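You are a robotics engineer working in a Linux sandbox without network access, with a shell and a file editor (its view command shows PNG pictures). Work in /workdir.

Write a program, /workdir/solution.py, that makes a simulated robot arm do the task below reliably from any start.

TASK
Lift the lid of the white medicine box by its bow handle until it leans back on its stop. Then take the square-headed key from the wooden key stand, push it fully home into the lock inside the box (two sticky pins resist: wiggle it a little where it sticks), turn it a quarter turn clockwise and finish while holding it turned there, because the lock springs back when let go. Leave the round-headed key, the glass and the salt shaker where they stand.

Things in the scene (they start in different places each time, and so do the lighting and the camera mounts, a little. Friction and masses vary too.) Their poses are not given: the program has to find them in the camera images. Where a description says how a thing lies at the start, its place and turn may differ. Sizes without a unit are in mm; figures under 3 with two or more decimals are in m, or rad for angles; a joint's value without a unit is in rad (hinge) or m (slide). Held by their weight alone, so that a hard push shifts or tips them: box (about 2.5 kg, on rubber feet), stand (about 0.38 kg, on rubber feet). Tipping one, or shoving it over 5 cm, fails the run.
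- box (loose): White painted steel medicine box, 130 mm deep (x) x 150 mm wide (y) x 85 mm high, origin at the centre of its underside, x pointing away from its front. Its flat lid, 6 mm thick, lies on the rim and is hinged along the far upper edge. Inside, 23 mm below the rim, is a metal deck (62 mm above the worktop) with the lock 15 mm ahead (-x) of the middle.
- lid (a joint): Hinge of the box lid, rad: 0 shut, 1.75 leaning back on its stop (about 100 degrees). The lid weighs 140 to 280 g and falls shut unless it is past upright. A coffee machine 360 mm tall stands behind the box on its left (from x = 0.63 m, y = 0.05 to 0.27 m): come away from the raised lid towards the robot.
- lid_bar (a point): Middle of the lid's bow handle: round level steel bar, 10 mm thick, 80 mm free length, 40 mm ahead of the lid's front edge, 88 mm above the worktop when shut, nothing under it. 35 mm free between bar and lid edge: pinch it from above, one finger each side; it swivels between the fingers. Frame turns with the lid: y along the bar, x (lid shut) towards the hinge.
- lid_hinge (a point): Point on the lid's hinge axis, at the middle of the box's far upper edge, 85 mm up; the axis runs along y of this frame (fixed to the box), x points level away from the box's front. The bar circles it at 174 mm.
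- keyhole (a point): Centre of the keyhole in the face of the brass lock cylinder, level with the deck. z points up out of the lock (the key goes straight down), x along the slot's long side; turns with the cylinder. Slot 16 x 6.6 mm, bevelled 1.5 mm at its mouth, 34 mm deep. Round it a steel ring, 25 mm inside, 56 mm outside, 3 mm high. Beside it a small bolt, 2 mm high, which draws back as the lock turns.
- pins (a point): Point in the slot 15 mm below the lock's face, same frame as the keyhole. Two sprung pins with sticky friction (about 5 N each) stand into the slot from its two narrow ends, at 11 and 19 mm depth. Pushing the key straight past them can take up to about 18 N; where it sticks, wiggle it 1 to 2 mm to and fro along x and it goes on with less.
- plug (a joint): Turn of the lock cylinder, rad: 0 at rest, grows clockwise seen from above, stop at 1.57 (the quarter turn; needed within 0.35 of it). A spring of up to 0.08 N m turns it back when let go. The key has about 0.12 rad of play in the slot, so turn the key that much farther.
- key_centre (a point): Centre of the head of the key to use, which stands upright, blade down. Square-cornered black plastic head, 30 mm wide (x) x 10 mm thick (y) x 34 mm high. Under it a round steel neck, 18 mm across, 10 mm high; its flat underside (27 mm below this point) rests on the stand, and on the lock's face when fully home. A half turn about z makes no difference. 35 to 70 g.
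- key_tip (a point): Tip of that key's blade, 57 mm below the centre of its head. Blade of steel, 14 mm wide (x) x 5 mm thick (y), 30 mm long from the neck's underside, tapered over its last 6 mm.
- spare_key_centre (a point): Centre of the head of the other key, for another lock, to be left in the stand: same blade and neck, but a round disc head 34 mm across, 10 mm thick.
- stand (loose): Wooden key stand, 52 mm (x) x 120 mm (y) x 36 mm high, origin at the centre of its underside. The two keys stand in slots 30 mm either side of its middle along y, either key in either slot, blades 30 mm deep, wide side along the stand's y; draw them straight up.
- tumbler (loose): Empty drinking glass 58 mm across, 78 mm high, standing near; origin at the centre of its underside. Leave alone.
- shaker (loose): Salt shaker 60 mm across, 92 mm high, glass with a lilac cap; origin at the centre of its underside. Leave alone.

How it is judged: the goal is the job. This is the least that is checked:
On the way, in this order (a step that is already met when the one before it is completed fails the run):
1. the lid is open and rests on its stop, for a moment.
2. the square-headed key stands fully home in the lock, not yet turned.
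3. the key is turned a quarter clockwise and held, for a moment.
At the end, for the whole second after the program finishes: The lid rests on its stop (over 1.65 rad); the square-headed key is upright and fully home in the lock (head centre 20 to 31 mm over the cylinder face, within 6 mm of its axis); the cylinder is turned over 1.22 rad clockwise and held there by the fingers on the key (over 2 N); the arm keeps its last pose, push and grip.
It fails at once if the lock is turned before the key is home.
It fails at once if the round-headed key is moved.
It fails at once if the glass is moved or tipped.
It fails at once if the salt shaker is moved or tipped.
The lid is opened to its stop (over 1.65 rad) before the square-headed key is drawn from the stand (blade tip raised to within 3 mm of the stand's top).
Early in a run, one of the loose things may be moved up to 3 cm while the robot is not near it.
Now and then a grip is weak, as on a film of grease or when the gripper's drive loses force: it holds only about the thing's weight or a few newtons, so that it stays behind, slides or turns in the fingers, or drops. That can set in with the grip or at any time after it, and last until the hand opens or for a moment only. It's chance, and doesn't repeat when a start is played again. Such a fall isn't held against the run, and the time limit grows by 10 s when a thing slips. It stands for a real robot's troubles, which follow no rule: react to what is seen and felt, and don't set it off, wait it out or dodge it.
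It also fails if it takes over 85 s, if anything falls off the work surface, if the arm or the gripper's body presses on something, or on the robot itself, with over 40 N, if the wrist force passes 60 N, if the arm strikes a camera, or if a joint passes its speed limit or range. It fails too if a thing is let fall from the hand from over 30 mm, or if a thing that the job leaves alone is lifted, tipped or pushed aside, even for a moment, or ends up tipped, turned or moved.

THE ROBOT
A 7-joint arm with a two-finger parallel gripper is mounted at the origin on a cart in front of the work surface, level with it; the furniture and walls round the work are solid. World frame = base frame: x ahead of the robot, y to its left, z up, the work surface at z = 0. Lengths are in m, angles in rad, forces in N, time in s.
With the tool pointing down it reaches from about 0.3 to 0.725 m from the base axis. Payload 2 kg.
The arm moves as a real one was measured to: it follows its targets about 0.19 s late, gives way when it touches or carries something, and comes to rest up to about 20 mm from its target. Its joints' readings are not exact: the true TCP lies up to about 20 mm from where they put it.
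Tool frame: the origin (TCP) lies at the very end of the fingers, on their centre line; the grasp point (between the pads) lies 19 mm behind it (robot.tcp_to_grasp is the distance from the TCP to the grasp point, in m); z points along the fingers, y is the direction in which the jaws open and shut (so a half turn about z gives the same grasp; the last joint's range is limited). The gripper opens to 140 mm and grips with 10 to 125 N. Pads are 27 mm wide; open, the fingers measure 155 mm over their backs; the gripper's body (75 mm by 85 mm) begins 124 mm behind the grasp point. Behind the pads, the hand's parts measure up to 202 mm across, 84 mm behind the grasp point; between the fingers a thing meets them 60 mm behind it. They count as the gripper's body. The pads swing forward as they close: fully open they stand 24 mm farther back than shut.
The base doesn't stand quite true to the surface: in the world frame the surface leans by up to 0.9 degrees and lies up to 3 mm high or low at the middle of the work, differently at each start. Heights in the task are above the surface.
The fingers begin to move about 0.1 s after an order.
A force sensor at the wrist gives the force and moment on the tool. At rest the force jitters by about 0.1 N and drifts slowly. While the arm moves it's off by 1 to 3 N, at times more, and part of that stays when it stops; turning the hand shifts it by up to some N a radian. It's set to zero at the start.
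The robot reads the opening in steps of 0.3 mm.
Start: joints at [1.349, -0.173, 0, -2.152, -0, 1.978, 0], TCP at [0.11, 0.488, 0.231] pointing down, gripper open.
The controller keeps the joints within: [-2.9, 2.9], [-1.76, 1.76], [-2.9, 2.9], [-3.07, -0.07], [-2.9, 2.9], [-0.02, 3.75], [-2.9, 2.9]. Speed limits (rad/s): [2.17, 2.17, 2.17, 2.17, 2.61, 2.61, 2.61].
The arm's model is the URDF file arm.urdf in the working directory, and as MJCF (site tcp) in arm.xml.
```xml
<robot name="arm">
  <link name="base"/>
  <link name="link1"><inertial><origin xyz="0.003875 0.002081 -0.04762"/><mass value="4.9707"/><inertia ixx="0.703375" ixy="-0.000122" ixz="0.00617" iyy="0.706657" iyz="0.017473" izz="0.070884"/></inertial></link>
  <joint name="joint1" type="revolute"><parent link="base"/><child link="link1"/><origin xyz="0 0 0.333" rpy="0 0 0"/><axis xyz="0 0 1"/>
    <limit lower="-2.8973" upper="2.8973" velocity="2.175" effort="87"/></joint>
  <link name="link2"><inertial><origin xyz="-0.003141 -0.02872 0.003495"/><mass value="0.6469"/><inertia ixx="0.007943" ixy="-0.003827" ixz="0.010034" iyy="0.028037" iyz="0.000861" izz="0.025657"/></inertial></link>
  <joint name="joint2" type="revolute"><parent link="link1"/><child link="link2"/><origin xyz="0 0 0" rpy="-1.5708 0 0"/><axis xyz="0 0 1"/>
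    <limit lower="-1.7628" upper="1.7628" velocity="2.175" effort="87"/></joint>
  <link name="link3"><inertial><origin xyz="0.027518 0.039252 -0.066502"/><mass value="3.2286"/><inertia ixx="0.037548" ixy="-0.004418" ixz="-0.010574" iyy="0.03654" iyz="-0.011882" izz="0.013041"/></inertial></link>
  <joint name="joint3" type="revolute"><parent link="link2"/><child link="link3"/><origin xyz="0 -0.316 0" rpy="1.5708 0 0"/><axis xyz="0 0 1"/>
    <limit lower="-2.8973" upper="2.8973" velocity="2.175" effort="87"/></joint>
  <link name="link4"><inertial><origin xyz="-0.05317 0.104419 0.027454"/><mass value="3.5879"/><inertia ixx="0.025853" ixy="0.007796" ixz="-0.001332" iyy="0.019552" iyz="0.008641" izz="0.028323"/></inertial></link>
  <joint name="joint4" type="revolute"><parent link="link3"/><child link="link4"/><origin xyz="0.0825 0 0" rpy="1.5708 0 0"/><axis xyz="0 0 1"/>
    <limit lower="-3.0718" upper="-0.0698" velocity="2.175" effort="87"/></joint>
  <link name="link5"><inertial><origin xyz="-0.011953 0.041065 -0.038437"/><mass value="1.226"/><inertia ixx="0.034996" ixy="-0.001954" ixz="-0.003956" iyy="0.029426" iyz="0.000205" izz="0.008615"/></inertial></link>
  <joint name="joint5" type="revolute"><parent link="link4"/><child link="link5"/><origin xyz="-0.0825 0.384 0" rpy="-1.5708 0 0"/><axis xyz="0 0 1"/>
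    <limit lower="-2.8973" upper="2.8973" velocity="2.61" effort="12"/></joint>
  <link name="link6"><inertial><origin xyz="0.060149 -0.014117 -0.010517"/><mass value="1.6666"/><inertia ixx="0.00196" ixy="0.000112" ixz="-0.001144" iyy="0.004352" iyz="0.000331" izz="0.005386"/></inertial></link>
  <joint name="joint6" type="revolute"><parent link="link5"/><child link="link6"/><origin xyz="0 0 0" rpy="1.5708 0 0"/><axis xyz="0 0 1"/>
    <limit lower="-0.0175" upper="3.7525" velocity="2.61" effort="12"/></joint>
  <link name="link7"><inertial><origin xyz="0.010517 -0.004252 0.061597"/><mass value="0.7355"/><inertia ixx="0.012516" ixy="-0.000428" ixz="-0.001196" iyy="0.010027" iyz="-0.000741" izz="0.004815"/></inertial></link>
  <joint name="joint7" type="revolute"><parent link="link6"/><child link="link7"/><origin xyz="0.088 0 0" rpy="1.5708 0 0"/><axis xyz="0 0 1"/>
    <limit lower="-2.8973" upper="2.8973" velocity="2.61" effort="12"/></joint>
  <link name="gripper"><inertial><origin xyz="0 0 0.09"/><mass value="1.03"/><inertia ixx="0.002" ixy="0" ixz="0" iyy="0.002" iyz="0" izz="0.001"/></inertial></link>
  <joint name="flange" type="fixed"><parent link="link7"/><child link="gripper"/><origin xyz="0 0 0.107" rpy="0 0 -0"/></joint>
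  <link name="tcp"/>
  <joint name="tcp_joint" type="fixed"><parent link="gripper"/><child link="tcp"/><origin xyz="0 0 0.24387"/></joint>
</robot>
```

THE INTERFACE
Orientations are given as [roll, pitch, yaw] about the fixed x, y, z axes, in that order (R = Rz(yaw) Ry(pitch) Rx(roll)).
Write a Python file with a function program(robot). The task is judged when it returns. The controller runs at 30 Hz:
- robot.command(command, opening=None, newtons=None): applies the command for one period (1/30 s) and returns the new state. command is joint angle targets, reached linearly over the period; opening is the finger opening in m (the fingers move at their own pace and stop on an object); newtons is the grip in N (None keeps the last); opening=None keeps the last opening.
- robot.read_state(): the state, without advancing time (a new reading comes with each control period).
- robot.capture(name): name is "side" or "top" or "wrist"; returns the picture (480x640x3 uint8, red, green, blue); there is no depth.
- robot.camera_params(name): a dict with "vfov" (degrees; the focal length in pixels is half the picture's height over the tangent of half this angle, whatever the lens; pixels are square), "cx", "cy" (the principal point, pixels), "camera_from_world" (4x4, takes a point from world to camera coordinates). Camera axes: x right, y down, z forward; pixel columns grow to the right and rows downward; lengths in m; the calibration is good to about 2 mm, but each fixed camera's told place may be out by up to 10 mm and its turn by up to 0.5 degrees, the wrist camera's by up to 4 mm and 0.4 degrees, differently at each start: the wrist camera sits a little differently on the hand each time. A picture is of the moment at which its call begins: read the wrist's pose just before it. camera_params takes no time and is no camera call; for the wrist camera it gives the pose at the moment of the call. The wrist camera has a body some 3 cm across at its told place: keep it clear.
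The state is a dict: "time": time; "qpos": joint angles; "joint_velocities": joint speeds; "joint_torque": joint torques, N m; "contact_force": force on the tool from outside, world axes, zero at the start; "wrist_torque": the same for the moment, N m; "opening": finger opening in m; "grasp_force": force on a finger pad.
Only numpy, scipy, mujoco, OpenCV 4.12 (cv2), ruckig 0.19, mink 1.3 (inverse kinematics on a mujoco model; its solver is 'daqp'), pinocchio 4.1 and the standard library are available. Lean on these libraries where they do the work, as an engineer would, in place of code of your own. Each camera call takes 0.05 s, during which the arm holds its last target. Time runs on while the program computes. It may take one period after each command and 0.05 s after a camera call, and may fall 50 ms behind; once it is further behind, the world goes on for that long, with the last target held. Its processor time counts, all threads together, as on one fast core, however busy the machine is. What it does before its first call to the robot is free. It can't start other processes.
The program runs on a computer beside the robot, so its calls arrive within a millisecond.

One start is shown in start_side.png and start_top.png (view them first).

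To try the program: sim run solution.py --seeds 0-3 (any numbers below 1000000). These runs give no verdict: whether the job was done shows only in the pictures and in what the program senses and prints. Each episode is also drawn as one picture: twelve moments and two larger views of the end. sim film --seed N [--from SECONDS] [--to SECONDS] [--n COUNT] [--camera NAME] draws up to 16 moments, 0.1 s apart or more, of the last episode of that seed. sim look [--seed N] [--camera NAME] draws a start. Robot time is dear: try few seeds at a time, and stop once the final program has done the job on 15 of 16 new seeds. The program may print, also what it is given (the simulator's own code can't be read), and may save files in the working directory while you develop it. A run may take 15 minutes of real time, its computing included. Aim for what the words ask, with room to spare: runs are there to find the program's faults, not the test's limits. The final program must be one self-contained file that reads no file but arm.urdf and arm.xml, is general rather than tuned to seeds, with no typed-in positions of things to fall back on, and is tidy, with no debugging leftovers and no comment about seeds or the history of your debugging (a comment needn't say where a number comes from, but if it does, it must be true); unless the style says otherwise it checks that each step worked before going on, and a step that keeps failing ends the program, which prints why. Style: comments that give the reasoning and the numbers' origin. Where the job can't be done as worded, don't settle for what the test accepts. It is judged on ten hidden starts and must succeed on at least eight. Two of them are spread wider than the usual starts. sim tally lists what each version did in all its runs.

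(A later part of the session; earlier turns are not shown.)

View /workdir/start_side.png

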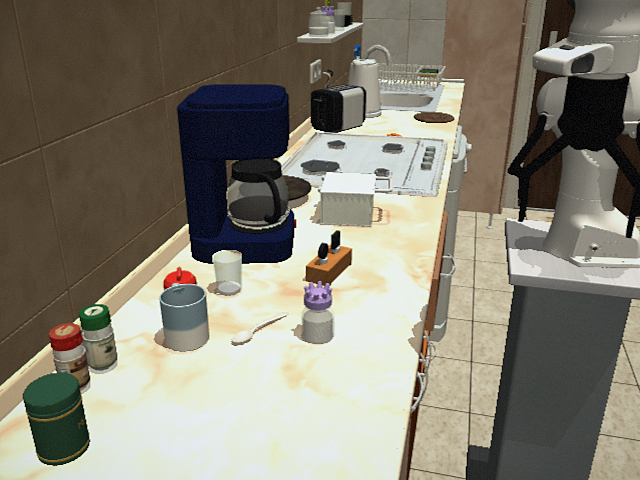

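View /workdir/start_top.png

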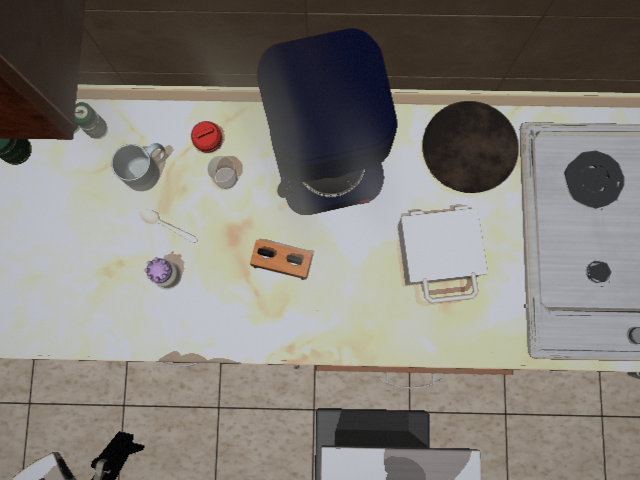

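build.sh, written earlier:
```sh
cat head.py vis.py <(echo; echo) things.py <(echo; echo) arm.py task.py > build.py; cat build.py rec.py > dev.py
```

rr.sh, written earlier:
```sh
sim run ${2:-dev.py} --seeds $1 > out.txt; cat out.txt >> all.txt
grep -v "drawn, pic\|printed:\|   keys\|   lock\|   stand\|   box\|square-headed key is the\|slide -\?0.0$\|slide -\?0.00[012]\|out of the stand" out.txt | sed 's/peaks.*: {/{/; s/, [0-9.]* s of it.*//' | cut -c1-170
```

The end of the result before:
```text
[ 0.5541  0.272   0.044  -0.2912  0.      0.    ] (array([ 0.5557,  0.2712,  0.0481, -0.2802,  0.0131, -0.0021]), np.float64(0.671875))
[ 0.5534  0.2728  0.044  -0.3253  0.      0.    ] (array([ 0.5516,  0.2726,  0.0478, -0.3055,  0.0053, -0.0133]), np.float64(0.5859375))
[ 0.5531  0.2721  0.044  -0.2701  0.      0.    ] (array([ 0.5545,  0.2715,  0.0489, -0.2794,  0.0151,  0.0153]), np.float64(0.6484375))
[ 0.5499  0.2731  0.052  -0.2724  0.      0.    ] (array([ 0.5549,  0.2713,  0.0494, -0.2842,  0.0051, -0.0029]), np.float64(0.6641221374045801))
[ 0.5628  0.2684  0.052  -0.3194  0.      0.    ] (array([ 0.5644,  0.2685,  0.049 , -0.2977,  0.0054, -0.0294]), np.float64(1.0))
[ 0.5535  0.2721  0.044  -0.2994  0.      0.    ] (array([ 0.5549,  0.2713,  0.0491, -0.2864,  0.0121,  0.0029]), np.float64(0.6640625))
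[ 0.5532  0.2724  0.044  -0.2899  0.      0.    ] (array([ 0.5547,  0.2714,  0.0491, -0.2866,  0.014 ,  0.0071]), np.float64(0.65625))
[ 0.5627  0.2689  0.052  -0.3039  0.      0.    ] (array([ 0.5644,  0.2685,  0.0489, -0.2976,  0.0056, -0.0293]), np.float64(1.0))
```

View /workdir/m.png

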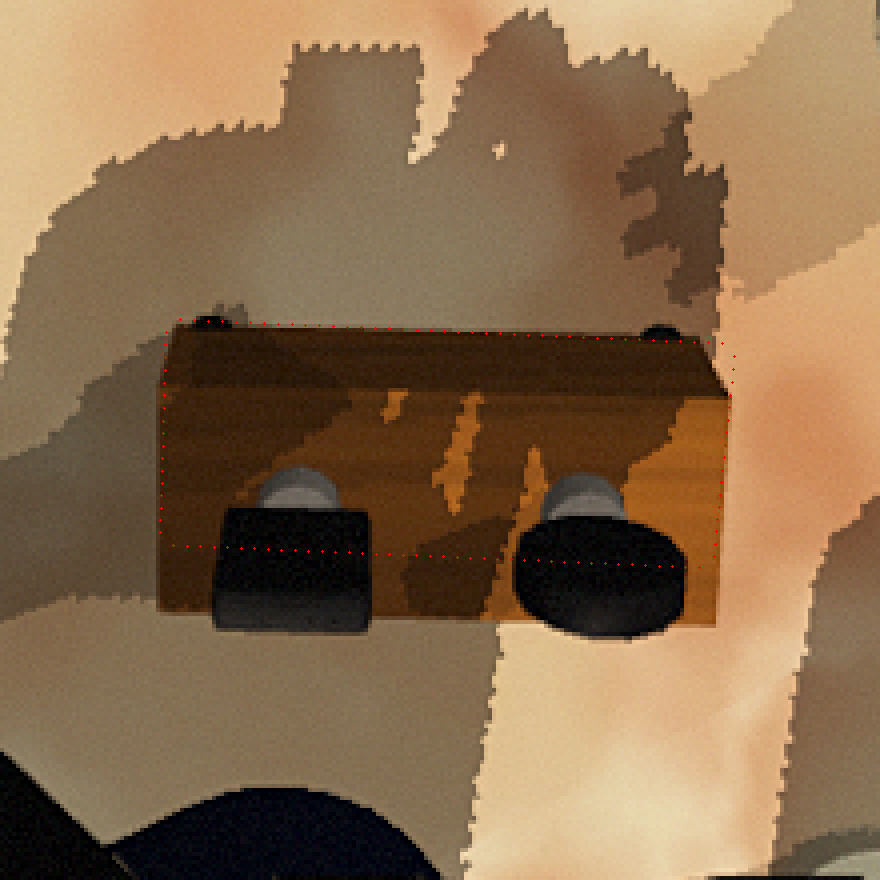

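```bash
cd /workdir && cat head.py vis.py things.py
```

```bash
cd /workdir && cat arm.py; cat build.sh rr.sh t12.py t13.py rec.py
```

```bash
cd /workdir && cat task.py
```

```text
"""Open the medicine box, fetch the square-headed key, push it home and hold it turned.

A pose is (x, y, z, yaw, tilt about x, tilt about y) in the world frame as the joint readings give it. That frame
is out by up to 20 mm and a few degrees, so everything that is touched is first measured with the wrist camera
from close by: the error then is the same for the hand and for the thing.
"""
import cv2
import mink
import mujoco
import numpy as np
from ruckig import InputParameter, OutputParameter, Result, Ruckig, Synchronization
from scipy.optimize import least_squares
from scipy.signal import find_peaks

cv2.setNumThreads(1)


class StepFailed(Exception):
    """A step's check didn't hold; the message says what was seen or felt."""


# ---------------------------------------------------------------- vision: fitting known outlines to pictures
def axes_of(pose):
    c, s = np.cos(pose[3]), np.sin(pose[3])
    return cv2.Rodrigues(np.array([pose[4], pose[5], 0.0]))[0] @ [[c, -s, 0], [s, c, 0], [0, 0, 1]]


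def pose_of(axes, origin, near_yaw):
    """The pose with these axes; of the yaws a whole turn apart, the one nearest near_yaw."""
    lean = np.cross([0, 0, 1.0], axes[:, 2])
    tilt = lean / np.sinc(np.arccos(min(axes[2, 2], 1)) / np.pi)
    level = cv2.Rodrigues(-tilt)[0] @ axes
    turn = np.arctan2(level[1, 0], level[0, 0]) - near_yaw
    return np.r_[origin, near_yaw + (turn + np.pi) % (2 * np.pi) - np.pi, tilt[:2]]


def place(pose, points):
    """Points given in the frame at pose, in the frame that the pose is given in."""
    return np.asarray(points, float) @ axes_of(pose).T + pose[:3]


def inside(pose, points):
    """The inverse of place."""
    return (points - pose[:3]) @ axes_of(pose)


def shifted(pose, offset, turn=0.0):
    """The pose moved by offset along its own axes and turned about its z."""
    return np.r_[place(pose, offset), pose[3] + turn, pose[4:]]


class View:
    """One picture together with the pose of the camera that took it."""

    def __init__(self, picture, params, world_from_camera):
        self.picture = picture
        self.focal = picture.shape[0] / 2 / np.tan(np.radians(params["vfov"]) / 2)
        self.centre = np.array([params["cx"], params["cy"]])
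        self.axes, self.eye = world_from_camera[:3, :3], world_from_camera[:3, 3]
        # Edges are rated against the brightness round them, which makes them as strong in shadow as in light.
        # The offset keeps black from being all noise.
        self.colour = cv2.GaussianBlur(picture.astype(np.float32), (0, 0), 0.7) + 25
        self.hidden = np.zeros(picture.shape[:2], np.float32)  # 1 where the hand covers the scene

    def project(self, points):
        local = (points - self.eye) @ self.axes
        return self.centre + self.focal * local[..., :2] / local[..., 2:]

    def sample(self, image, pixels, outside=None):
        border = cv2.BORDER_REPLICATE if outside is None else cv2.BORDER_CONSTANT
        return cv2.remap(image, pixels.astype(np.float32), None, cv2.INTER_LINEAR,
                         borderMode=border, borderValue=outside or 0)

    def plan(self, pose, half, cell):
        """Pixel of each cell of a square grid on the level plane round pose; rows run along its x."""
        ticks = np.arange(-half, half + 1) * cell
        corners = np.array([[0, 0], [0, 2 * half], [2 * half, 2 * half], [2 * half, 0]])
        pixels = self.project(place(pose, np.c_[ticks[corners[:, ::-1]], np.zeros(4)]))
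        warp = cv2.getPerspectiveTransform(np.float32(corners), np.float32(pixels))
        grid = np.stack(np.meshgrid(*[np.arange(2 * half + 1, dtype=np.float32)] * 2), -1)
        return cv2.perspectiveTransform(grid, warp)


def segments(corners, spacing, closed=False):
    """Points along a polyline and the line's direction at each, as rows of six; corners are left out."""
    corners = np.asarray(corners, float)
    rows = []
    for a, b in zip(corners, np.roll(corners, -1, 0) if closed else corners[1:]):
        length = np.linalg.norm(b - a)
        count = max(1, round(length / spacing))
        rows += [np.r_[a + (b - a) * (i + 1) / (count + 1), (b - a) / length] for i in range(count)]
    return np.array(rows)


def rectangle(half_x, half_y, z=0.0):
    return np.array([[-half_x, -half_y, z], [half_x, -half_y, z], [half_x, half_y, z], [-half_x, half_y, z]])


def circle(radius, z, count):
    angles = np.arange(count) * 2 * np.pi / count
    return np.c_[radius * np.cos(angles), radius * np.sin(angles), np.full(count, z)]


def rod_outline(axis, radius, eye):
    """The two lines that bound a round rod as seen from eye."""
    side = np.cross(axis[:, 3:], eye - axis[:, :3])
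    shift = np.c_[radius * side / np.linalg.norm(side, axis=1)[:, None], np.zeros((len(axis), 3))]
    return np.r_[axis + shift, axis - shift]


def hull_outline(view, pose, corners, spacing):
    """The outline of a convex thing as the view sees it, a point every spacing pixels, in the thing's frame."""
    pixels = np.float32(view.project(place(pose, corners)))
    order = cv2.convexHull(pixels, returnPoints=False).ravel()
    ring, flat = corners[np.r_[order, order[0]]], pixels[np.r_[order, order[0]]]
    run = np.r_[0, np.cumsum(np.linalg.norm(np.diff(flat, axis=0), axis=1))]
    marks = np.arange(0, run[-1], spacing)
    points = np.stack([np.interp(marks, run, column) for column in ring.T], 1)
    along = np.diff(ring, axis=0)[np.searchsorted(run, marks, side="right") - 1]
    return np.c_[points, along / np.linalg.norm(along, axis=1)[:, None]]


def edge_profiles(view, pose, outline, reach, thin=False):
    """Strength of an edge, or with thin of a fine dark line, across the outline: out to reach pixels either
    side, at half-pixel steps."""
    pixels = view.project(place(pose, outline[:, :3]))
    along = view.project(place(pose, outline[:, :3] + 1e-4 * outline[:, 3:])) - pixels
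    along /= np.linalg.norm(along, axis=1)[:, None]
    normals = along[:, ::-1] * [1, -1]
    offsets = np.arange(-2 * reach - 3, 2 * reach + 4) / 2
    lines = pixels[:, None] + offsets[:, None] * normals[:, None]
    colour = sum(view.sample(view.colour, lines + k * along[:, None]) for k in (-1, 0, 1))
    colour /= colour.mean(1, keepdims=True)
    if thin:
        strength = np.maximum(np.minimum(colour[:, :-6], colour[:, 6:]) - colour[:, 3:-3], 0).mean(2)
    else:
        strength = np.linalg.norm(colour[:, 4:-2] - colour[:, 2:-4], axis=2)
    seen = view.sample(view.hidden, lines, outside=1).max(1) < 0.5
    return pixels, normals, offsets[3:-3], strength, seen


def fit_outline(view, pose, outline, sigma, reaches=(5, 3, 2, 2), thin=False, slack=1):
    """Move pose until the outline lies on the picture's edges.

    sigma says how far each of the pose's six numbers is expected to be from its starting value. Returns the pose
    and its support: the share of the unhidden outline that has an edge within slack pixels.
    """
    start, pose = np.array(pose, float), np.array(pose, float)
    support = 0.0
    for reach in reaches:
        pixels, normals, offsets, strength, seen = edge_profiles(view, pose, outline, reach, thin)
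        # Of the peaks across the line, take a strong one near by: shadows give the strongest, but farther off.
        peak = (strength[:, 1:-1] >= strength[:, :-2]) & (strength[:, 1:-1] > strength[:, 2:])
        merit = peak * np.sqrt(strength[:, 1:-1]) * np.exp(-0.5 * (offsets[1:-1] / (0.7 * reach)) ** 2)
        best, rows = merit.argmax(1) + 1, np.arange(len(outline))
        before, top, after = (strength[rows, best + k] for k in (-1, 0, 1))
        found = seen & (merit.max(1) > 0) & (top > 0.025)  # a few times the noise
        if found.sum() < 8:
            return start, 0.0
        shift = offsets[best] + 0.25 * (before - after) / np.minimum(before - 2 * top + after, -1e-9)
        edges = (pixels + shift[:, None] * normals)[found]

        def misfit(trial):
            return ((view.project(place(trial, outline[found, :3])) - edges) * normals[found]).sum(1)

        def cost_terms(trial):
            # Cauchy's loss for the edges, which may be false; plain squares for the pull towards the start.
            ratio = misfit(trial) / (0.3 * reach)
            return np.r_[0.3 * reach * np.sign(ratio) * np.sqrt(np.log1p(ratio ** 2)), (trial - start) / sigma]

        pose = least_squares(cost_terms, pose, x_scale="jac", max_nfev=10).x
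        support = (np.abs(misfit(pose)) < slack).sum() / seen.sum()
    return pose, support


def search_outline(view, around, outline, half, cell, yaws, paint=None, reach=None):
    """Best place and turn, within half cells of around, of an outline that lies in the level plane of around.

    paint, if given, rates log colours; its mean within the outline's bounds counts towards the score. reach,
    if given, bounds the distance from the robot's base.
    """
    size = int(np.abs(outline[:, :2]).max() / cell) + 2
    across_x = np.abs(outline[:, 4]) > 0.9
    across_y = np.abs(outline[:, 3]) > 0.9
    cells = np.round(outline[:, :2] / cell).astype(int) + size
    best = (-np.inf, None)
    for yaw in yaws:
        frame = shifted(around, [0, 0, 0], yaw)
        plan = np.log(view.sample(view.colour, view.plan(frame, half + size, cell)))
        gx, gy = (np.sqrt(cv2.transform(cv2.Sobel(plan, -1, *d, scale=0.125) ** 2, np.ones((1, 3))))
                  for d in ((0, 1), (1, 0)))
        # Levels off at a faint edge, so that a whole faint outline beats a few hard shadow edges.
        lean = (gx - gy) / (gx + gy + 0.04)
        template = np.zeros((2 * size + 1,) * 2, np.float32)
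        template[tuple(cells[across_x].T)] = 1
        template[tuple(cells[across_y].T)] = -1
        scores = cv2.matchTemplate(lean, template, cv2.TM_CCORR) / np.abs(template).sum()
        if paint:
            bounds = np.zeros_like(template)
            (top, left), (bottom, right) = cells.min(0), cells.max(0)
            bounds[top:bottom, left:right] = 1 / ((bottom - top) * (right - left))
            scores += cv2.matchTemplate(paint(*cv2.split(plan)), bounds, cv2.TM_CCORR)
        if reach:
            ticks, base = np.arange(-half, half + 1) * cell, inside(frame, np.zeros(3))
            distance = np.hypot(ticks[:, None] - base[0], ticks - base[1])
            scores[(distance < reach[0]) | (distance > reach[1])] = -1
        _, score, _, (column, row) = cv2.minMaxLoc(scores)
        if score > best[0]:
            best = (score, shifted(frame, [(row - half) * cell, (column - half) * cell, 0]))
    return best[1], best[0]
# ---------------------------------------------------------------- vision: the things
# The box, in a frame at the middle of the shut lid's top. Measured in wrist pictures: the lid overhangs the box
# and is 134 x 154 mm, its middle lies 2 mm ahead of the box's, and the handle's arms are 96 mm apart.
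LID_EDGES = segments(rectangle(0.067, 0.077), 0.004, closed=True)
HANDLE_AXIS = np.concatenate([segments([[x0, y0, -0.003], [x1, y1, -0.003]], 0.002) for x0, y0, x1, y1 in (
    (-0.107, -0.038, -0.107, 0.038), (-0.098, 0.048, -0.07, 0.048), (-0.098, -0.048, -0.07, -0.048))])
BAR = np.array([-0.107, 0, -0.003])
HINGE = np.array([0.067, 0, -0.006])
KEYHOLE = np.array([-0.013, 0, -0.03])
# A dark groove, measured at 100 x 124 mm, runs round the deck; here in the keyhole's frame.
DECK_GROOVE = segments(rectangle(0.05, 0.0621) + [0.015, 0, 0], 0.002, closed=True)
LID_HEIGHT, STAND_HEIGHT = 0.091, 0.036
STAND_EDGES = segments(rectangle(0.026, 0.060), 0.003, closed=True)  # in a frame at the middle of its top
# Key heads, in a frame at the head's centre with x along its width. Pictures show edges rounded by about 2 mm.
ROUNDING = 0.002 * np.array([step / np.linalg.norm(step) for step in np.array(list(np.ndindex(3, 3, 3))) - 1
                             if step.any()])
SQUARE_CORE = np.r_[rectangle(0.013, 0.003, -0.015), rectangle(0.013, 0.003, 0.015)]
SQUARE_HEAD = (SQUARE_CORE[:, None] + ROUNDING).reshape(-1, 3)
ROUND_HEAD = np.concatenate([circle(radius, y, 32) for radius, y in (
    (0.0155, -0.005), (0.017, -0.0035), (0.017, 0.0035), (0.0155, 0.005))])[:, [0, 2, 1]]
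# The pads' tips with the hand fully open, in the tool frame: 27 mm wide, 140 mm apart, 24 mm behind the TCP.
PAD_TIPS = np.concatenate([segments([[-0.0135, side * 0.077, 0], [-0.0135, side * 0.07, 0],
                                     [0.0135, side * 0.07, 0]], 0.001) for side in (-1, 1)])
PAD_TIPS_POSE = np.array([0, 0, -0.024, 0, 0, 0])


def box_outline(eye=(0, 0, 10)):
    """The shut lid and its handle as seen from eye, which is given in the box's frame."""
    return np.r_[LID_EDGES, rod_outline(HANDLE_AXIS, 0.005, np.array(eye))]


def wood(red, green, blue):
    """High for orange; low for grey, red or yellow."""
    return 2 * np.minimum(red - green, green - blue)


def white(red, green, blue):
    """Highest for no colour, which sets the lid apart from its own shadow on the warm worktop."""
    return -0.5 * np.abs(red - blue)


def survey(view, outline, paint, height):
    """Rough pose of a thing from the top camera, sought over all of the worktop that the arm can reach."""
    middle = np.array([0.5, 0.1, height, 0, 0, 0])
    pose, _ = search_outline(view, middle, outline, 160, 0.0025, np.arange(-0.75, 0.76, 0.075), paint,
                             reach=(0.35, 0.725))
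    return search_outline(view, pose, outline, 8, 0.0015, np.arange(-0.06, 0.07, 0.02))[0]


def locate(view, rough, outline, paint, height_known=False):
    """Pose of a thing in a wrist picture, sought within 60 mm of rough: 30 for its being moved, and 30 for the
    errors of the top camera and the joints. Unless it's known, its size in the picture gives the height."""
    pose, _ = search_outline(view, rough, outline, 30, 0.002, np.arange(-0.24, 0.25, 0.06), paint)
    ray = (pose[:3] - view.eye) / (pose[2] - view.eye[2])
    tries = [search_outline(view, pose + np.r_[ray * rise, 0, 0, 0], outline, 8, 0.001, (-0.03, 0, 0.03))
             for rise in ([0] if height_known else np.arange(-0.024, 0.025, 0.008))]
    return max(tries, key=lambda found: found[1])[0]


def fit_box(view, pose):
    """The shut box. Being flat, the lid says little about tilt, so that stays much as given. Its edges are
    rounded, and where they show depends on the light."""
    outline = box_outline(inside(pose, view.eye))
    return fit_outline(view, pose, outline, [0.01, 0.01, 0.005, 0.1, 0.003, 0.003], reaches=(5, 4, 3, 3), slack=2.5)


def fit_stand(view, pose, square_side):
    """The stand with its keys, the square head on that side (-1 or 1). The heads, standing 44 mm proud, also show
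    the worktop's tilt. Returns the pose and the support of the heads' outlines.

    In shade, the foot of a side face makes a stronger edge than its top, only a few pixels off. So the feet of
    the faces in sight are part of the outline, and the best fit from several starts is taken.
    """
    heads = np.concatenate([hull_outline(view, pose, shape[:, [1, 0, 2]] + [0, side * 0.03, 0.027], 2)
                            for shape, side in ((SQUARE_HEAD, square_side), (ROUND_HEAD, -square_side))])
    outward = np.cross(STAND_EDGES[:, 3:], [0, 0, 1])
    in_sight = ((inside(pose, view.eye) - STAND_EDGES[:, :3]) * outward).sum(1) > 0.01
    outline = np.r_[STAND_EDGES, STAND_EDGES[in_sight] - [0, 0, STAND_HEIGHT, 0, 0, 0], heads]
    fits = [fit_outline(view, shifted(pose, offset), outline, [0.01, 0.01, 0.003, 0.1, 0.02, 0.02], reaches=(4, 2, 2))
            for offset in ([0, 0, 0], [0, 0.004, 0], [0, -0.004, 0], [0.004, 0, 0], [-0.004, 0, 0])]
    pose, _ = max(fits, key=lambda fit: fit[1])
    return pose, fit_outline(view, pose, heads, [1e-5] * 6, reaches=(2,))[1]


def fit_lock(view, pose):
    """The keyhole. The groove round the deck, being large, gives height and turn; the place comes from the steel
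    ring's outside, the brass seen inside it, and the slot's mouth."""
    grooved, support = fit_outline(view, pose, DECK_GROOVE, [0.003, 0.003, 0.01, 0.1, 1e-4, 1e-4], thin=True)
    if support > 0.6:
        pose = grooved
    inner = circle(0.0125, 0, 48)
    facing_away = (inner[:, :2] * (inside(pose, view.eye)[:2] - inner[:, :2])).sum(1) > 0
    inner[facing_away, 2] = 0.003  # there the ring's upper edge hides its foot
    ring = np.r_[circle(0.0277, 0, 48), circle(0.0277, 0.003, 48)]  # in pictures it's 0.3 mm under its radius
    outline = np.r_[hull_outline(view, pose, ring, 4), np.c_[inner, np.cross([0, 0, 1 / 0.0125], inner)],
                    segments(rectangle(0.0095, 0.0048), 0.002, closed=True)]
    return fit_outline(view, pose, outline, [0.003, 0.003, 1e-4, 0.002, 1e-4, 1e-4], reaches=(3, 2, 2))


def find_brass(view, lock):
    """The lock moved onto the brass disc, the one coloured thing on the grey deck; None if it isn't in sight."""
    half, cell = 52, 0.001
    red, _, blue = np.moveaxis(view.sample(view.colour, view.plan(lock, half, cell)), 2, 0)
    warmth = (red - blue) / (red + blue)
    template = np.full((35, 35), -1, np.float32)
    cv2.circle(template, (17, 17), 12, 1, -1)
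    _, match, _, (column, row) = cv2.minMaxLoc(cv2.matchTemplate(warmth, template, cv2.TM_CCOEFF_NORMED))
    return shifted(lock, [(row + 17 - half) * cell, (column + 17 - half) * cell, 0]) if match > 0.5 else None


def on_lid(points, angle):
    """Where points of the shut lid are, in the box's frame, with the lid raised by angle."""
    return HINGE + (points - HINGE) @ cv2.Rodrigues(np.array([0, angle, 0.0]))[0].T


def raised_lid_angle(view, box):
    """The angle near upright at which the handle's outline meets the strongest edges."""
    def strength(angle):
        points = on_lid(HANDLE_AXIS[:, :3], angle)
        axis = np.c_[points, on_lid(HANDLE_AXIS[:, :3] + HANDLE_AXIS[:, 3:], angle) - points]
        profiles = edge_profiles(view, box, rod_outline(axis, 0.005, inside(box, view.eye)), 1)[3]
        return np.minimum(profiles.max(1), 0.3).mean()

    return max(np.arange(1.45, 1.9, 0.005), key=strength)


def head_edge_height(view, head):
    """Height of the held head's lower edge, from a view in the frame of the hand's pose; NaN if it isn't seen.

    The head is 3 mm wider than the pads, so this edge shows as a black step beyond the fingertips. A hanging key
    can only slide straight down, which moves the step by about half a pixel a millimetre.
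    """
    heights = np.arange(0.012, -0.04, -0.00025)
    across = -np.sign(view.eye[1]) * np.linspace(0.001, 0.0025, 6)  # the blade's tip peeps out on the camera's side
    points = np.stack(np.broadcast_arrays(head[0] - 0.0145, across[:, None], heights), -1)
    brightness = view.sample(view.colour, view.project(points))[..., 0].mean(0)  # red sets off wood and brass
    # The first rise out of black is the head's; the stronger ones beyond it belong to the background.
    rise = brightness[8:] - brightness[:-8]
    peaks, _ = find_peaks(rise, height=6, prominence=2)
    return heights[peaks[0] + 4] if len(peaks) else np.nan
```

```text
# ---------------------------------------------------------------- the arm
DT = 1 / 30
# The arm acts as springs and dampers on the joints and on the flange, with dry friction in the joints. These
# figures were fitted to its logged targets, angles and torques.
JOINT_STIFFNESS = np.array([40, 30, 50, 25, 35, 25, 10.0])
JOINT_DAMPING = np.array([4, 6, 5, 5, 3, 2, 1.0])
FLANGE_STIFFNESS = np.array([400, 400, 400, 15, 15, 15.0])
FLANGE_DAMPING = np.array([37, 37, 37, 2, 2, 2.0])
FRICTION = np.array([1.0, 1.2, 0.9, 0.87, 0.9, 0.77, 0.54])  # N m
POINT_DOWN = np.diag([1.0, -1.0, -1.0])  # the tool's axes in the frame of its pose
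BUMP = 15.0  # N; well over the sensor's error in motion, well under the 40 N allowed


class Arm:
    """Moves the TCP along pose references, making up for the arm's friction and lag."""

    def __init__(self, robot):
        self.robot = robot
        self.model = mujoco.MjModel.from_xml_path("arm.xml")
        self.data = mujoco.MjData(self.model)
        self.solver = mink.Configuration(self.model)
        self.reach_task = mink.FrameTask("tcp", "site", position_cost=1.0, orientation_cost=0.5)
        # Holding joint 3 near zero takes up the spare freedom, so that a pose always gives the same angles.
        self.elbow_task = mink.PostureTask(self.model, [0, 0, 0.02, 0, 0, 0, 0])
        self.elbow_task.set_target(np.zeros(7))
        self.limits = [mink.ConfigurationLimit(self.model, min_distance_from_limits=0.08)]
        self.state = robot.read_state()
        self.path = [self.state["qpos"].copy()] * 5  # the latest joint references, newest first
        self.trim = np.zeros(7)  # N m; learnt torque for the weight and friction that the model misses
        self.pose = np.zeros(6)
        self.pose = self.measured()
        self.opening = self.newtons = None

    def tool_frame(self, qpos):
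        self.data.qpos[:] = qpos
        mujoco.mj_kinematics(self.model, self.data)
        frame = np.eye(4)
        frame[:3, :3], frame[:3, 3] = self.data.site("tcp").xmat.reshape(3, 3), self.data.site("tcp").xpos
        return frame

    def measured(self):
        """The TCP's pose by the joint readings."""
        frame = self.tool_frame(self.state["qpos"])
        return pose_of(frame[:3, :3] @ POINT_DOWN, frame[:3, 3], self.pose[3])

    @property
    def force(self):
        return self.state["contact_force"]

    def joints_for(self, pose):
        self.solver.update(self.path[0])
        self.reach_task.set_target(mink.SE3.from_rotation_and_translation(
            mink.SO3.from_matrix(axes_of(pose) @ POINT_DOWN), pose[:3]))
        for _ in range(2):
            change = mink.solve_ik(self.solver, [self.reach_task, self.elbow_task], 1.0, "daqp", 1e-4,
                                   limits=self.limits)
            self.solver.integrate_inplace(change, 1.0)
        limit = 1.6 * DT  # a quarter under the slowest joint's speed limit
        return self.path[0] + np.clip(self.solver.q - self.path[0], -limit, limit)

    def step(self, pose, firm=True, push=(0, 0, 0)):
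        """One control period towards pose, with an added force push at the TCP.

        Firm, the arm works off its error. Otherwise it stays a soft spring, for when a thing guides the hand.
        """
        self.pose = np.array(pose, float)
        path = self.path = [self.joints_for(self.pose)] + self.path[:4]
        self.data.qpos[:] = self.state["qpos"]
        mujoco.mj_forward(self.model, self.data)
        flange, tcp, inertial = np.zeros((6, 7)), np.zeros((3, 7)), np.zeros(7)
        mujoco.mj_jacBody(self.model, self.data, flange[:3], flange[3:], self.model.body("gripper").id)
        mujoco.mj_jacSite(self.model, self.data, tcp, None, self.model.site("tcp").id)
        stiffness = np.diag(JOINT_STIFFNESS) + flange.T @ (FLANGE_STIFFNESS[:, None] * flange)
        damping = np.diag(JOINT_DAMPING) + flange.T @ (FLANGE_DAMPING[:, None] * flange)
        speed = (path[0] - path[1]) / DT
        mujoco.mj_mulM(self.model, self.data, inertial, (path[0] - 2 * path[1] + path[2]) / DT ** 2)
        # Targets act 0.08 s late, so the reading belongs to the reference of 3.4 periods ago. The gains below
        # were tuned on a simulation of the fitted arm with its friction varied by a quarter.
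        error = 0.6 * path[3] + 0.4 * path[4] - self.state["qpos"]
        coming = error + 0.15 * ((path[3] - path[4]) / DT - self.state["joint_velocities"])
        urge = coming / 0.0008 if firm else coming / 0.01
        if firm:
            self.trim += DT * (FRICTION * np.clip(urge, -1, 1) + 4 * stiffness @ error)
            self.trim = np.clip(self.trim, -4 * FRICTION, 4 * FRICTION)
        torque = (damping @ speed + inertial + self.trim + tcp.T @ push
                  + 0.8 * FRICTION * np.clip(speed / 0.002 + urge, -1, 1))
        target = path[0] + np.linalg.solve(stiffness, torque) + (0.4 * coming if firm else 0)
        self.state = self.robot.command(target, self.opening, self.newtons)

    def line(self, goal, speed, turn_speed=1.3):
        """Poses, one a period, along a smooth straight move from the present reference to goal."""
        planner, plan, out = Ruckig(6, DT), InputParameter(6), OutputParameter(6)
        plan.current_position, plan.target_position = self.pose.tolist(), list(goal)
        plan.max_velocity = [speed] * 3 + [turn_speed] * 3
        plan.max_acceleration = [0.6] * 3 + [2.5] * 3
        plan.max_jerk = [3.0] * 3 + [12.0] * 3
        plan.synchronization = Synchronization.Phase
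        result = Result.Working
        while result == Result.Working:
            result = planner.update(plan, out)
            yield np.array(out.new_position)
            out.pass_to_input(plan)

    def move(self, goal, speed=0.3, firm=True, bump=BUMP):
        """A straight move that backs off and fails if the hand runs into something."""
        start, trim, zero = self.pose.copy(), self.trim.copy(), self.force.copy()
        for pose in self.line(goal, speed):
            self.step(pose, firm)
            felt = np.linalg.norm(self.force - zero)
            if felt > bump:
                self.trim = trim  # what it learnt against the obstacle is wrong
                self.pose, self.path = self.measured(), [self.state["qpos"].copy()] * 5
                back = start - self.pose
                for retreat in self.line(self.pose + back * 0.03 / max(0.03, np.linalg.norm(back[:3])), 0.1):
                    self.step(retreat, firm=False)
                raise StepFailed(f"the hand met {felt:.0f} N on its way")

    def wait(self, seconds, firm=True):
        for _ in range(round(seconds / DT)):
            self.step(self.pose, firm)

    def settle(self, within=0.001):
        """Wait, a second at most, until the TCP has stayed that near its reference for four periods."""
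        calm = 0
        for _ in range(30):
            self.step(self.pose)
            calm = calm + 1 if np.linalg.norm(self.measured()[:3] - self.pose[:3]) < within else 0
            if calm == 4:
                return

    def jaws(self, opening, newtons=None, firm=True):
        """Order the fingers and wait until they have come to rest."""
        self.opening, self.newtons = opening, newtons
        self.wait(0.2, firm)
        readings = []
        while len(readings) < 4 or (np.ptp(readings[-4:]) > 0.0004 and len(readings) < 45):
            self.step(self.pose, firm)
            readings.append(self.state["opening"])

    def holds_something(self):
        """The bar and the key's head are both 10 mm thick, and read 8 mm when the pads are squeezed."""
        return 0.004 < self.state["opening"] < 0.013

    def holds_firmly(self):
        return self.holds_something() and self.state["grasp_force"] > 0.75 * self.newtons

    def pinch(self, newtons, gap):
        """Close on what is between the fingers; if the grip feels weak, open to gap and grip anew."""
        for _ in range(3):
            self.jaws(0.0, newtons, firm=False)
            if self.holds_firmly():
                return
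            felt = f"{self.state['grasp_force']:.0f} N at {self.state['opening'] * 1000:.1f} mm"
            self.jaws(gap, firm=False)
        raise StepFailed(f"no firm grip: {felt}")


cat head.py vis.py <(echo; echo) things.py <(echo; echo) arm.py task.py > build.py; cat build.py rec.py > dev.py
sim run ${2:-dev.py} --seeds $1 > out.txt; cat out.txt >> all.txt
grep -v "drawn, pic\|printed:\|   keys\|   lock\|   stand\|   box\|square-headed key is the\|slide -\?0.0$\|slide -\?0.00[012]\|out of the stand" out.txt | sed 's/peaks.*: {/{/; s/, [0-9.]* s of it.*//' | cut -c1-170
exec(open('t11.py').read().split("def stand3")[0])
from multiprocessing import Pool
def one(f):
    log,shots,views=pickle.load(open(f,'rb')); views=dict(views[::-1]); rng=np.random.default_rng(1); res=[]
    top=View(shots[0][3],shots[0][2],views[0]); s0=survey(top,STAND_EDGES,wood,.036); b0=survey(top,box_outline(),white,.091); V={k:view(shots,views,k) for k in (3,4,5,7,8)}
    for r in range(3):
        n=lambda:np.r_[rng.uniform(-.02,.02,2),0,rng.uniform(-.1,.1),0,0]*(r>0); t=time.process_time()
        st=locate(V[3],s0+n(),STAND_EDGES,wood); ff={s:fit_stand(V[3],st,s) for s in (-1,1)}; side=max(ff,key=lambda s:ff[s][1]); a=ff[side]; t=time.process_time()-t
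        b=fit_stand(V[7],locate(V[7],a[0]+n(),STAND_EDGES,wood,True),side); c=fit_stand(V[8],b[0],side)
        bx=b0+n(); bx[2]+=a[0][2]-.036; bx[4:]=place([0,0,0,np.arctan2(bx[1],bx[0])-np.arctan2(a[0][1],a[0][0]),0,0],[*a[0][4:],0])[:2]
        b1=fit_box(V[4],locate(V[4],bx,box_outline(),white)); b2=fit_box(V[5],b1[0])
        res.append(np.r_[a[1],ff[-side][1],b[1],c[1],b1[1],b2[1],(c[0]-a[0])*1e3,c[0]*1e3,b2[0]*1e3,t])
    R=np.array(res); return f[9:14],R
if __name__=='__main__':
    np.set_printoptions(precision=2,suppress=True,linewidth=220)
    fs=[f for f in sorted(glob.glob('data/run_*')) if f[9:14] not in ('42846','74918','57813')]
    for id,R in Pool(4).map(one,fs): print(id,R[:,:6].min(0),'wrong %.2f'%R[:,1].max(),R[0,6:12].round(0),'spread',np.ptp(R[:,12:15],axis=0).max().round(1),np.ptp(R[:,16:18],axis=0).max().round(0),np.ptp(R[:,18:21],axis=0).max().round(1),'t%.2f'%R[0,-1])
exec(open('t11.py').read().split("def stand3")[0])
log,shots,views=pickle.load(open('data/run_34054.pkl','rb')); views=dict(views[::-1]); rng=np.random.default_rng(1)
top=View(shots[0][3],shots[0][2],views[0]); s0=survey(top,STAND_EDGES,wood,.036); v=view(shots,views,3); worst=(9,)
for r in range(8):
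    st=locate(v,s0+np.r_[rng.uniform(-.02,.02,2),0,rng.uniform(-.1,.1),0,0],STAND_EDGES,wood); f=fit_stand(v,st,-1); print(st,f)
    if f[1]<worst[0]: worst=(f[1],st)
cv2.imwrite('m.png',draw(v,worst[1],STAND_EDGES,v.project(worst[1][:3]),110,4))


import pickle as _pk, traceback as _tb
_program = program
class _Rec:
    def __init__(s, r): s.r = r; s.log = []; s.shots = []; s.tcp_to_grasp = r.tcp_to_grasp; s.arm=None
    def read_state(s): return s.r.read_state()
    def camera_params(s, n): return s.r.camera_params(n)
    def capture(s, n):
        st = s.r.read_state(); P = s.r.camera_params(n); im = s.r.capture(n); s.shots.append((n, st, P, im)); return im
    def command(s, q, o=None, n=None):
        st = s.r.command(q, o, n); s.log.append((_ARM[0].pose.copy(), np.array(q), st, _ARM[0].trim.copy(), _ARM[0].path[0])); return st
_ARM=[None]; _ai=Arm.__init__
def _init(self,r): _ai(self,r); _ARM[0]=self
Arm.__init__=_init
_VIEWS=[]; _vi=View.__init__
def _vinit(self,pic,par,T): _vi(self,pic,par,T); _VIEWS.append((len(_R[0].shots)-1,T.copy()))
View.__init__=_vinit
_R=[None]
def program(robot):
    r = _R[0] = _Rec(robot); np.set_printoptions(precision=4, suppress=True,linewidth=200)
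    key = '%05d' % (abs(robot.camera_params('top')['camera_from_world'][:3, 3].sum()) * 1e7 % 1e5); print('id', key)
    try: _program(r)
    except Exception: print(_tb.format_exc())
    finally: _pk.dump((r.log, r.shots, _VIEWS), open(f'data/run_{key}.pkl', 'wb'))
```

```text
# ---------------------------------------------------------------- the job
LANE_X = 0.49  # crossing the worktop, the TCP stays here: the coffee machine's 0.63, less half the open hand and 40 mm
SIDEWAYS = -np.pi / 2  # hand's turn against the box or stand: jaws along its x, wrist camera on its left
BAR_DEPTH = 0.02  # of the bar between the pads; the lid's edge is 40 mm from it
BAR_GAP, BAR_GRIP = 0.034, 20  # the far finger fits in the 35 mm by the lid; a light grip lets the bar swivel
KEY_GAP, KEY_GRIP = 0.028, 50
HEAD_IN_HAND = np.array([0, 0, 0.014])  # head's centre above the TCP: the fingertips end 3 mm above the neck
HEAD_TO_TIP = np.array([0, 0, -0.057])
CAGE_GAP = 0.018  # lets go of the key, yet keeps it from leaning or springing back far
IN_SLOT, HOME_DEPTH = 0.007, 0.03  # depths of the key's tip: past its taper, and home
KEY_TURN = 1.57 + 0.12 + 0.02  # the quarter turn, the key's play, and a little to lie against the stop
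HOLD_PUSH = 3.0  # N; keeps the neck down on the lock's face


def check(holds, otherwise):
    if not holds:
        raise StepFailed(otherwise)


def ease(seconds):
    """A smooth rise from 0 to 1, a value each period."""
    share = np.arange(1, round(seconds / DT) + 1) / round(seconds / DT)
    return share ** 3 * (10 - 15 * share + 6 * share ** 2)


class Job:
    def __init__(self, robot):
        self.robot, self.arm = robot, Arm(robot)
        self.start = self.arm.pose.copy()
        self.optics = robot.camera_params("wrist")
        self.told_mount = np.linalg.inv(self.optics["camera_from_world"] @ self.arm.tool_frame(self.arm.state["qpos"]))
        self.mount, self.mount_support = self.told_mount, 0.0  # the wrist camera in the tool frame
        self.box = self.stand = self.lock = self.square_side = None
        self.head = HEAD_IN_HAND  # where the held key's head is in the hand
        self.edge = None  # and the height at which its lower edge was seen

    def say(self, text):
        print(f"{self.arm.state['time']:5.1f} s  {text}")

    # ---- looking

    def calibrate(self, picture):
        """Correct the wrist camera's told place by where it sees the open pads. Dark things behind the black
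        fingers spoil the fit, so the best of several pictures is kept."""
        view = View(picture, self.optics, self.told_mount)
        pose, _ = search_outline(view, PAD_TIPS_POSE, PAD_TIPS, 18, 0.0005, [0])
        pose, support = fit_outline(view, pose, PAD_TIPS, [0.004, 0.004, 0.004, 0.01, 1e-5, 1e-5])
        if support >= self.mount_support and np.abs(pose - PAD_TIPS_POSE).max() < 0.015:
            self.mount, self.mount_support = self.told_mount.copy(), support
            self.mount[:3, :3] = axes_of(pose).T @ self.told_mount[:3, :3]
            self.mount[:3, 3] = inside(pose, self.told_mount[:3, 3]) + PAD_TIPS_POSE[:3]

    def look(self):
        """A wrist picture, with the part that the fingers cover marked."""
        state = self.arm.state = self.robot.read_state()
        tool = self.arm.tool_frame(state["qpos"])
        view = View(self.robot.capture("wrist"), self.optics, tool @ self.mount)
        # The fingers reach into the picture from below, as far as the pads' near corners; 3 mm are added.
        opening = state["opening"]
        corners = np.array([[-0.0165, side * opening / 2, -0.024 * (opening / 0.14) ** 2] for side in (-1, 1)])
        (left, row), (right, _) = np.int32(sorted(view.project(corners @ tool[:3, :3].T + tool[:3, 3]).tolist()))
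        view.hidden[row:] = 1
        if opening > 0.02:
            view.hidden[row:row + 140, left + 4:right - 8] = 0
        return view

    def head_edge(self, view):
        return head_edge_height(View(view.picture, self.optics, np.diag([1, -1, -1, 1]) @ self.mount), self.head)

    def follow_slide(self, view):
        """Bring self.head up to date if the key has slid down in the fingers; returns by how much it has."""
        check(self.arm.holds_something(), "the key isn't in the fingers")
        slide = self.edge - self.head_edge(view)
        print('   slide', slide)
        if not slide > 0.006:  # unseen, or under three pixels; so small a slide shows in the depth at the lock
            return 0.0
        self.say(f"the key has slid {slide * 1000:.0f} mm in the fingers")
        self.head, self.edge = self.head - [0, 0, slide], self.edge - slide
        return slide

    def with_worktop_tilt(self, pose):
        """The pose with the tilt that was measured at the stand. Most of it comes from the readings of the
        arm's bending joints, and so turns with the arm about the base."""
        swing = np.arctan2(pose[1], pose[0]) - np.arctan2(self.stand[1], self.stand[0])
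        return np.r_[pose[:4], place([0, 0, 0, swing, 0, 0], [*self.stand[4:], 0])[:2]]

    # ---- moving about

    def cross_to(self, goal):
        """Go to goal by way of the lane that is clear of the coffee machine."""
        arm = self.arm
        if arm.pose[0] > LANE_X + 0.01:
            arm.move(np.r_[LANE_X, arm.pose[1:]])
        if goal[0] > LANE_X + 0.01:
            arm.move(np.r_[LANE_X, goal[1:]])
        arm.move(goal)

    def rise(self, by):
        self.arm.move(shifted(self.arm.pose, [0, 0, by]), 0.15, firm=False)

    def survey_worktop(self):
        """Rough places from the top camera, with the arm out of its way."""
        if np.abs(self.arm.pose - self.start).max() > 0.01:
            self.cross_to(self.start)
        params = self.robot.camera_params("top")
        view = View(self.robot.capture("top"), params, np.linalg.inv(params["camera_from_world"]))
        return survey(view, box_outline(), white, LID_HEIGHT), survey(view, STAND_EDGES, wood, STAND_HEIGHT)

    # ---- the steps

    def find_things(self):
        """Find box and stand, and tell the keys apart in a slanting view of their broad sides."""
        arm = self.arm
        box, stand = self.survey_worktop()
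        self.calibrate(self.robot.capture("wrist"))
        arm.move(shifted(stand, [-0.085, 0, 0.125]))
        arm.settle()
        self.calibrate(self.robot.capture("wrist"))
        check(self.mount_support > 0.8, "the fingertips can't be made out")
        view = self.look()
        stand = locate(view, stand, STAND_EDGES, wood)
        fits = {side: fit_stand(view, stand, side) for side in (-1, 1)}
        side = max(fits, key=lambda side: fits[side][1])
        print('   keys', fits, self.mount_support)
        check(fits[side][1] > max(0.6, fits[-side][1] + 0.12), "the two keys can't be told apart")
        self.stand, self.square_side = fits[side][0], side
        box[2] += self.stand[2] - STAND_HEIGHT  # the joint readings' error in height is much the same there
        self.box = self.with_worktop_tilt(box)
        self.say(f"the square-headed key is the {'left' if side > 0 else 'right'} one")

    def hand_on_bar(self, angle, back=0.0):
        """Hand pose for pinching the bar with the lid at angle. The hand leans towards the robot as the lid
        rises, which shortens the reach and keeps the wrist off the coffee machine."""
        pose = shifted(self.box, on_lid(BAR, angle), SIDEWAYS)
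        pose[4:] -= 0.2 * angle * axes_of(self.box)[:2, 1]
        return shifted(pose, [0, 0, back - BAR_DEPTH])

    def find_bar(self):
        """Measure the shut box from above, then again with the fingers just over the bar."""
        arm = self.arm
        over = self.hand_on_bar(0, 0.12)
        over[0] = min(over[0], LANE_X)
        arm.opening = 0.14  # shows the whole handle
        self.cross_to(over)
        arm.settle()
        view = self.look()
        box, support = fit_box(view, locate(view, self.box, box_outline(), white))
        print('   box', box, support)
        check(support > 0.5, "the shut box isn't where it was seen")
        self.box, arm.opening = box, BAR_GAP
        arm.move(self.hand_on_bar(0, 0.045))
        arm.settle()
        box, support = fit_box(self.look(), box)
        print('   box', box, support)
        check(support > 0.5, "the handle isn't under the fingers")
        self.box = box

    def lid_angle(self):
        """Look down from above the raised lid's reach. Only a lid past upright leaves the lock in sight."""
        arm = self.arm
        lock = shifted(self.box, KEYHOLE)
        above = shifted(lock, [-0.03, -0.03, 0.23], SIDEWAYS)
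        arm.move(above)
        arm.settle()
        view = self.look()
        if find_brass(view, lock) is None:
            return 0.0
        return raised_lid_angle(view, self.box)

    def open_lid(self):
        arm = self.arm
        self.find_bar()
        try:
            arm.move(self.hand_on_bar(0), 0.1, bump=10)
            arm.settle()
            arm.pinch(BAR_GRIP, BAR_GAP)
            # Let go 0.05 rad short of the stop, where the lid settles by its own weight: at that height, about
            # 5 N against the stop would tip the box.
            for angle in 1.70 * ease(3.5):
                arm.step(self.hand_on_bar(angle), firm=False)
                if not arm.holds_something():
                    self.say(f"the bar slipped out at {angle:.2f} rad")
                    break
            arm.wait(0.3, firm=False)
        finally:
            arm.jaws(BAR_GAP, firm=False)
            self.rise(0.05)
        angle = self.lid_angle()
        check(angle > 1.68, f"the lid is at {angle:.2f} rad, not on its stop")
        self.say(f"the lid rests on its stop, seen at {angle:.2f} rad")

    def hand_on_key(self, above=0.0):
        """Hand pose for gripping the square head in the stand, 30 mm off its middle and 27 mm above its top."""
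        head = shifted(self.stand, [0, 0.03 * self.square_side, 0.027], SIDEWAYS)
        return shifted(head, [0, 0, above] - HEAD_IN_HAND)

    def measure_stand(self, view, rough):
        stand, support = fit_stand(view, rough, self.square_side)
        print('   stand', stand, support)
        check(support > 0.8, "the keys aren't seen standing in their slots")
        check(abs(stand[2] - self.stand[2]) < 0.006, "the stand's height disagrees with the last look")
        self.stand = stand

    def draw_key(self):
        arm = self.arm
        arm.opening = KEY_GAP
        if np.linalg.norm(arm.pose[:2] - self.stand[:2]) > 0.06:
            self.cross_to(self.hand_on_key(0.08))
        else:
            arm.move(self.hand_on_key(0.08))
        arm.settle()
        view = self.look()
        self.measure_stand(view, locate(view, self.stand, STAND_EDGES, wood, height_known=True))
        # The second look is from 9 mm over the head, so that little way is left for errors to grow on.
        arm.move(self.hand_on_key(0.04))
        arm.settle()
        self.measure_stand(self.look(), self.stand)
        try:
            arm.move(self.hand_on_key(), 0.06, bump=10)
            arm.settle(0.0005)  # the stand is light: an off-centre grip would shove it
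            arm.pinch(KEY_GRIP, KEY_GAP)
            head = place(self.hand_on_key(), HEAD_IN_HAND)
            self.head = inside(arm.measured(), head) * [1, 0, 1]  # the pads centre it between them
            self.edge = self.head_edge(self.look())
            # Look at the grip while the blade is still 10 mm in its slot, where a sliding key is safe.
            arm.move(self.hand_on_key(0.02), 0.05)
            slide = self.follow_slide(self.look())
            if slide or not arm.holds_firmly():
                arm.move(self.hand_on_key(slide), 0.05)
                raise StepFailed("the grip on the key is weak")
        except StepFailed:
            arm.jaws(KEY_GAP, firm=False)
            raise
        arm.move(self.hand_on_key(0.036), 0.06)
        arm.move(self.hand_on_key(0.1))  # the tip then clears the other key, the glass and the box's rim
        self.say("the key is out of the stand")

    def hand_at_lock(self, tip, turn=0.0):
        """Hand pose that puts the key's tip at that place in the keyhole's frame."""
        return shifted(shifted(self.lock, tip, turn), -self.head - HEAD_TO_TIP)

    def tip_depth(self, hand=None):
        hand = self.arm.measured() if hand is None else hand
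        return -inside(self.lock, place(hand, self.head + HEAD_TO_TIP))[2]

    def carry_key(self):
        self.lock = self.with_worktop_tilt(shifted(self.box, KEYHOLE))
        front = self.hand_at_lock([-0.05, 0, 0.055])
        front[0] = min(front[0], LANE_X)
        self.cross_to(front)

    def aim_key(self):
        """Measure the lock and the grip from above the rim, then again from just over the ring."""
        arm = self.arm
        for tip in ([0.015, 0, 0.05], [0, 0, 0.015]):  # the first is set forward, so the fingers hide no brass
            arm.move(self.hand_at_lock(tip))
            arm.settle()
            view = self.look()
            self.follow_slide(view)
            lock = find_brass(view, self.lock) if tip[0] else self.lock
            check(lock is not None, "the lock isn't in sight")
            lock, support = fit_lock(view, lock)
            print('   lock', lock, support)
            check(support > 0.5, "the lock can't be made out")
            self.lock = lock

    def press(self, offset):
        """Push the key down the slot until it goes no farther, and leave a light push on it.

        The reference stays within 5 mm of the tip and the rest of the push is added as a force along the slot,
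        because a reference far below would also tilt the hand.
        """
        arm, up = self.arm, axes_of(self.lock)[:, 2]
        zero, depths = arm.force.copy(), [self.tip_depth()]
        aim, push, sway = self.tip_depth(arm.pose), 0.0, 0.0

        def step():
            wiggle = sway * np.sin(2 * np.pi * 2.0 * len(depths) * DT)
            arm.step(self.hand_at_lock([offset[0] + wiggle, offset[1], -aim]), firm=False, push=-push * up)
            depths.append(self.tip_depth())

        # A weak grip lets the key slide up only until its neck meets the fingertips; deeper than that is wrong.
        while len(depths) < 8 / DT and depths[-1] < HOME_DEPTH + 0.008:
            felt = (arm.force - zero) @ up
            stuck = aim > depths[-1] + 0.004
            aim = max(aim, min(aim + 0.02 * DT, depths[-1] + 0.005))
            push = np.clip(push + (12 if stuck else -20) * DT, 0, 26)
            sway = np.clip(sway + (0.008 if felt > 3 else -0.004) * DT, 0, 0.002)
            step()
            # Only more than the pins' 18 N proves the key home. A light push is enough to show that it stands on
            # the lock's face, and is all that a weak grip is trusted with.
            enough = 21 if depths[-1] > IN_SLOT and arm.holds_firmly() else 8
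            if felt > enough and len(depths) > 12 and depths[-1] - depths[-12] < 0.0005:
                break
        start = np.array([aim, push, sway])
        for share in ease(0.6):  # a sudden release would make the arm bounce
            aim, push, sway = start + (np.array([depths[-1] + 0.001, HOLD_PUSH, 0]) - start) * share
            step()
        print('   press', depths[-1], start, arm.state['grasp_force'])
        return depths[-1]

    def regrip_in_lock(self):
        """Grip anew while the lock holds the key up, finding the right height by feel: with the fingers just
        clear of the head, their tips come down on the 18 mm neck."""
        arm, up = self.arm, axes_of(self.lock)[:, 2]
        self.say("gripping the key anew")
        arm.jaws(CAGE_GAP, firm=False)
        height = inside(self.lock, arm.measured()[:3])[2] + 0.002
        arm.move(shifted(self.lock, [0, 0, height]), 0.03)
        arm.jaws(0.013)
        zero = arm.force.copy()
        while (arm.force - zero) @ up < 4:
            check(height > 0, "the fingertips don't find the key's neck")
            height -= 0.015 * DT
            arm.step(shifted(self.lock, [0, 0, height]), firm=False)
        on_neck = inside(self.lock, arm.measured()[:3])[2]
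        arm.move(shifted(self.lock, [0, 0, on_neck + 0.0025]), 0.03, firm=False)
        arm.settle()
        arm.pinch(KEY_GRIP, CAGE_GAP)
        # Half the head's height, less the 0.5 mm above the neck at which the pads are felt to touch it.
        self.head = inside(arm.measured(), place(self.lock, [0, 0, on_neck + 0.0165])) * [1, 0, 1]

    def insert_key(self):
        arm = self.arm
        # The bevel and the taper catch an error of some 2.5 mm; the offsets cover twice that.
        for offset in ((0, 0), (0, 0.0025), (0, -0.0025), (0.003, 0), (-0.003, 0)):
            self.aim_key()
            arm.move(self.hand_at_lock([*offset, 0.004]), 0.05)
            arm.settle(0.0005)
            depth = self.press(offset)
            if depth > IN_SLOT:
                break
            self.say("the key missed the slot")
            self.rise(0.015)
        check(depth > IN_SLOT, "the key doesn't enter the slot")
        for _ in range(3):
            # The pins stop the blade at 25 mm or before. A key that has slid makes the depth doubtful.
            well_held = arm.holds_firmly() and self.head[2] > HEAD_IN_HAND[2] - 0.0035
            if well_held and HOME_DEPTH - 0.003 < depth < HOME_DEPTH + 0.005:
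                self.say(f"the key is home, {depth * 1000:.1f} mm deep")
                return
            self.regrip_in_lock()
            depth = self.press((0, 0))
        raise StepFailed(f"the key sticks {depth * 1000:.0f} mm deep")

    def turn_key(self):
        """Turn about the key's own axis. Flat pads closed on the flat head can't turn without the key."""
        arm, push = self.arm, -HOLD_PUSH * axes_of(self.lock)[:, 2]
        tip = inside(self.lock, place(arm.pose, self.head + HEAD_TO_TIP))
        zero = arm.state["wrist_torque"][2]
        for turn in KEY_TURN * ease(2.5):
            arm.step(self.hand_at_lock(tip, -turn), firm=False, push=push)
            # The spring takes 0.08 N m, and friction on the lock's face about as much.
            check(arm.state["wrist_torque"][2] - zero < 0.7, f"the lock is blocked at {turn:.2f} rad")
        for _ in range(3):
            for _ in range(round(0.5 / DT)):
                arm.step(arm.pose, firm=False, push=push)
            if arm.holds_firmly():
                break
            self.say("gripping the key anew")
            arm.jaws(CAGE_GAP, firm=False)
            arm.pinch(KEY_GRIP, CAGE_GAP)
        turned = self.lock[3] - arm.measured()[3]
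        check(arm.holds_firmly() and turned > KEY_TURN - 0.1, f"the key isn't held turned (hand at {turned:.2f} rad)")
        self.say(f"holding the key turned by {turned:.2f} rad against {arm.state['wrist_torque'][2] - zero:.2f} N m")


def program(robot):
    job = Job(robot)
    for step, tries in ((job.find_things, 3), (job.open_lid, 4), (job.draw_key, 4), (job.carry_key, 1),
                        (job.insert_key, 1), (job.turn_key, 1)):
        for _ in range(tries):
            try:
                step()
                break
            except StepFailed as failure:
                job.say(f"{step.__name__}: {failure}")
        else:
            job.say(f"giving up at {step.__name__}")
            return
```

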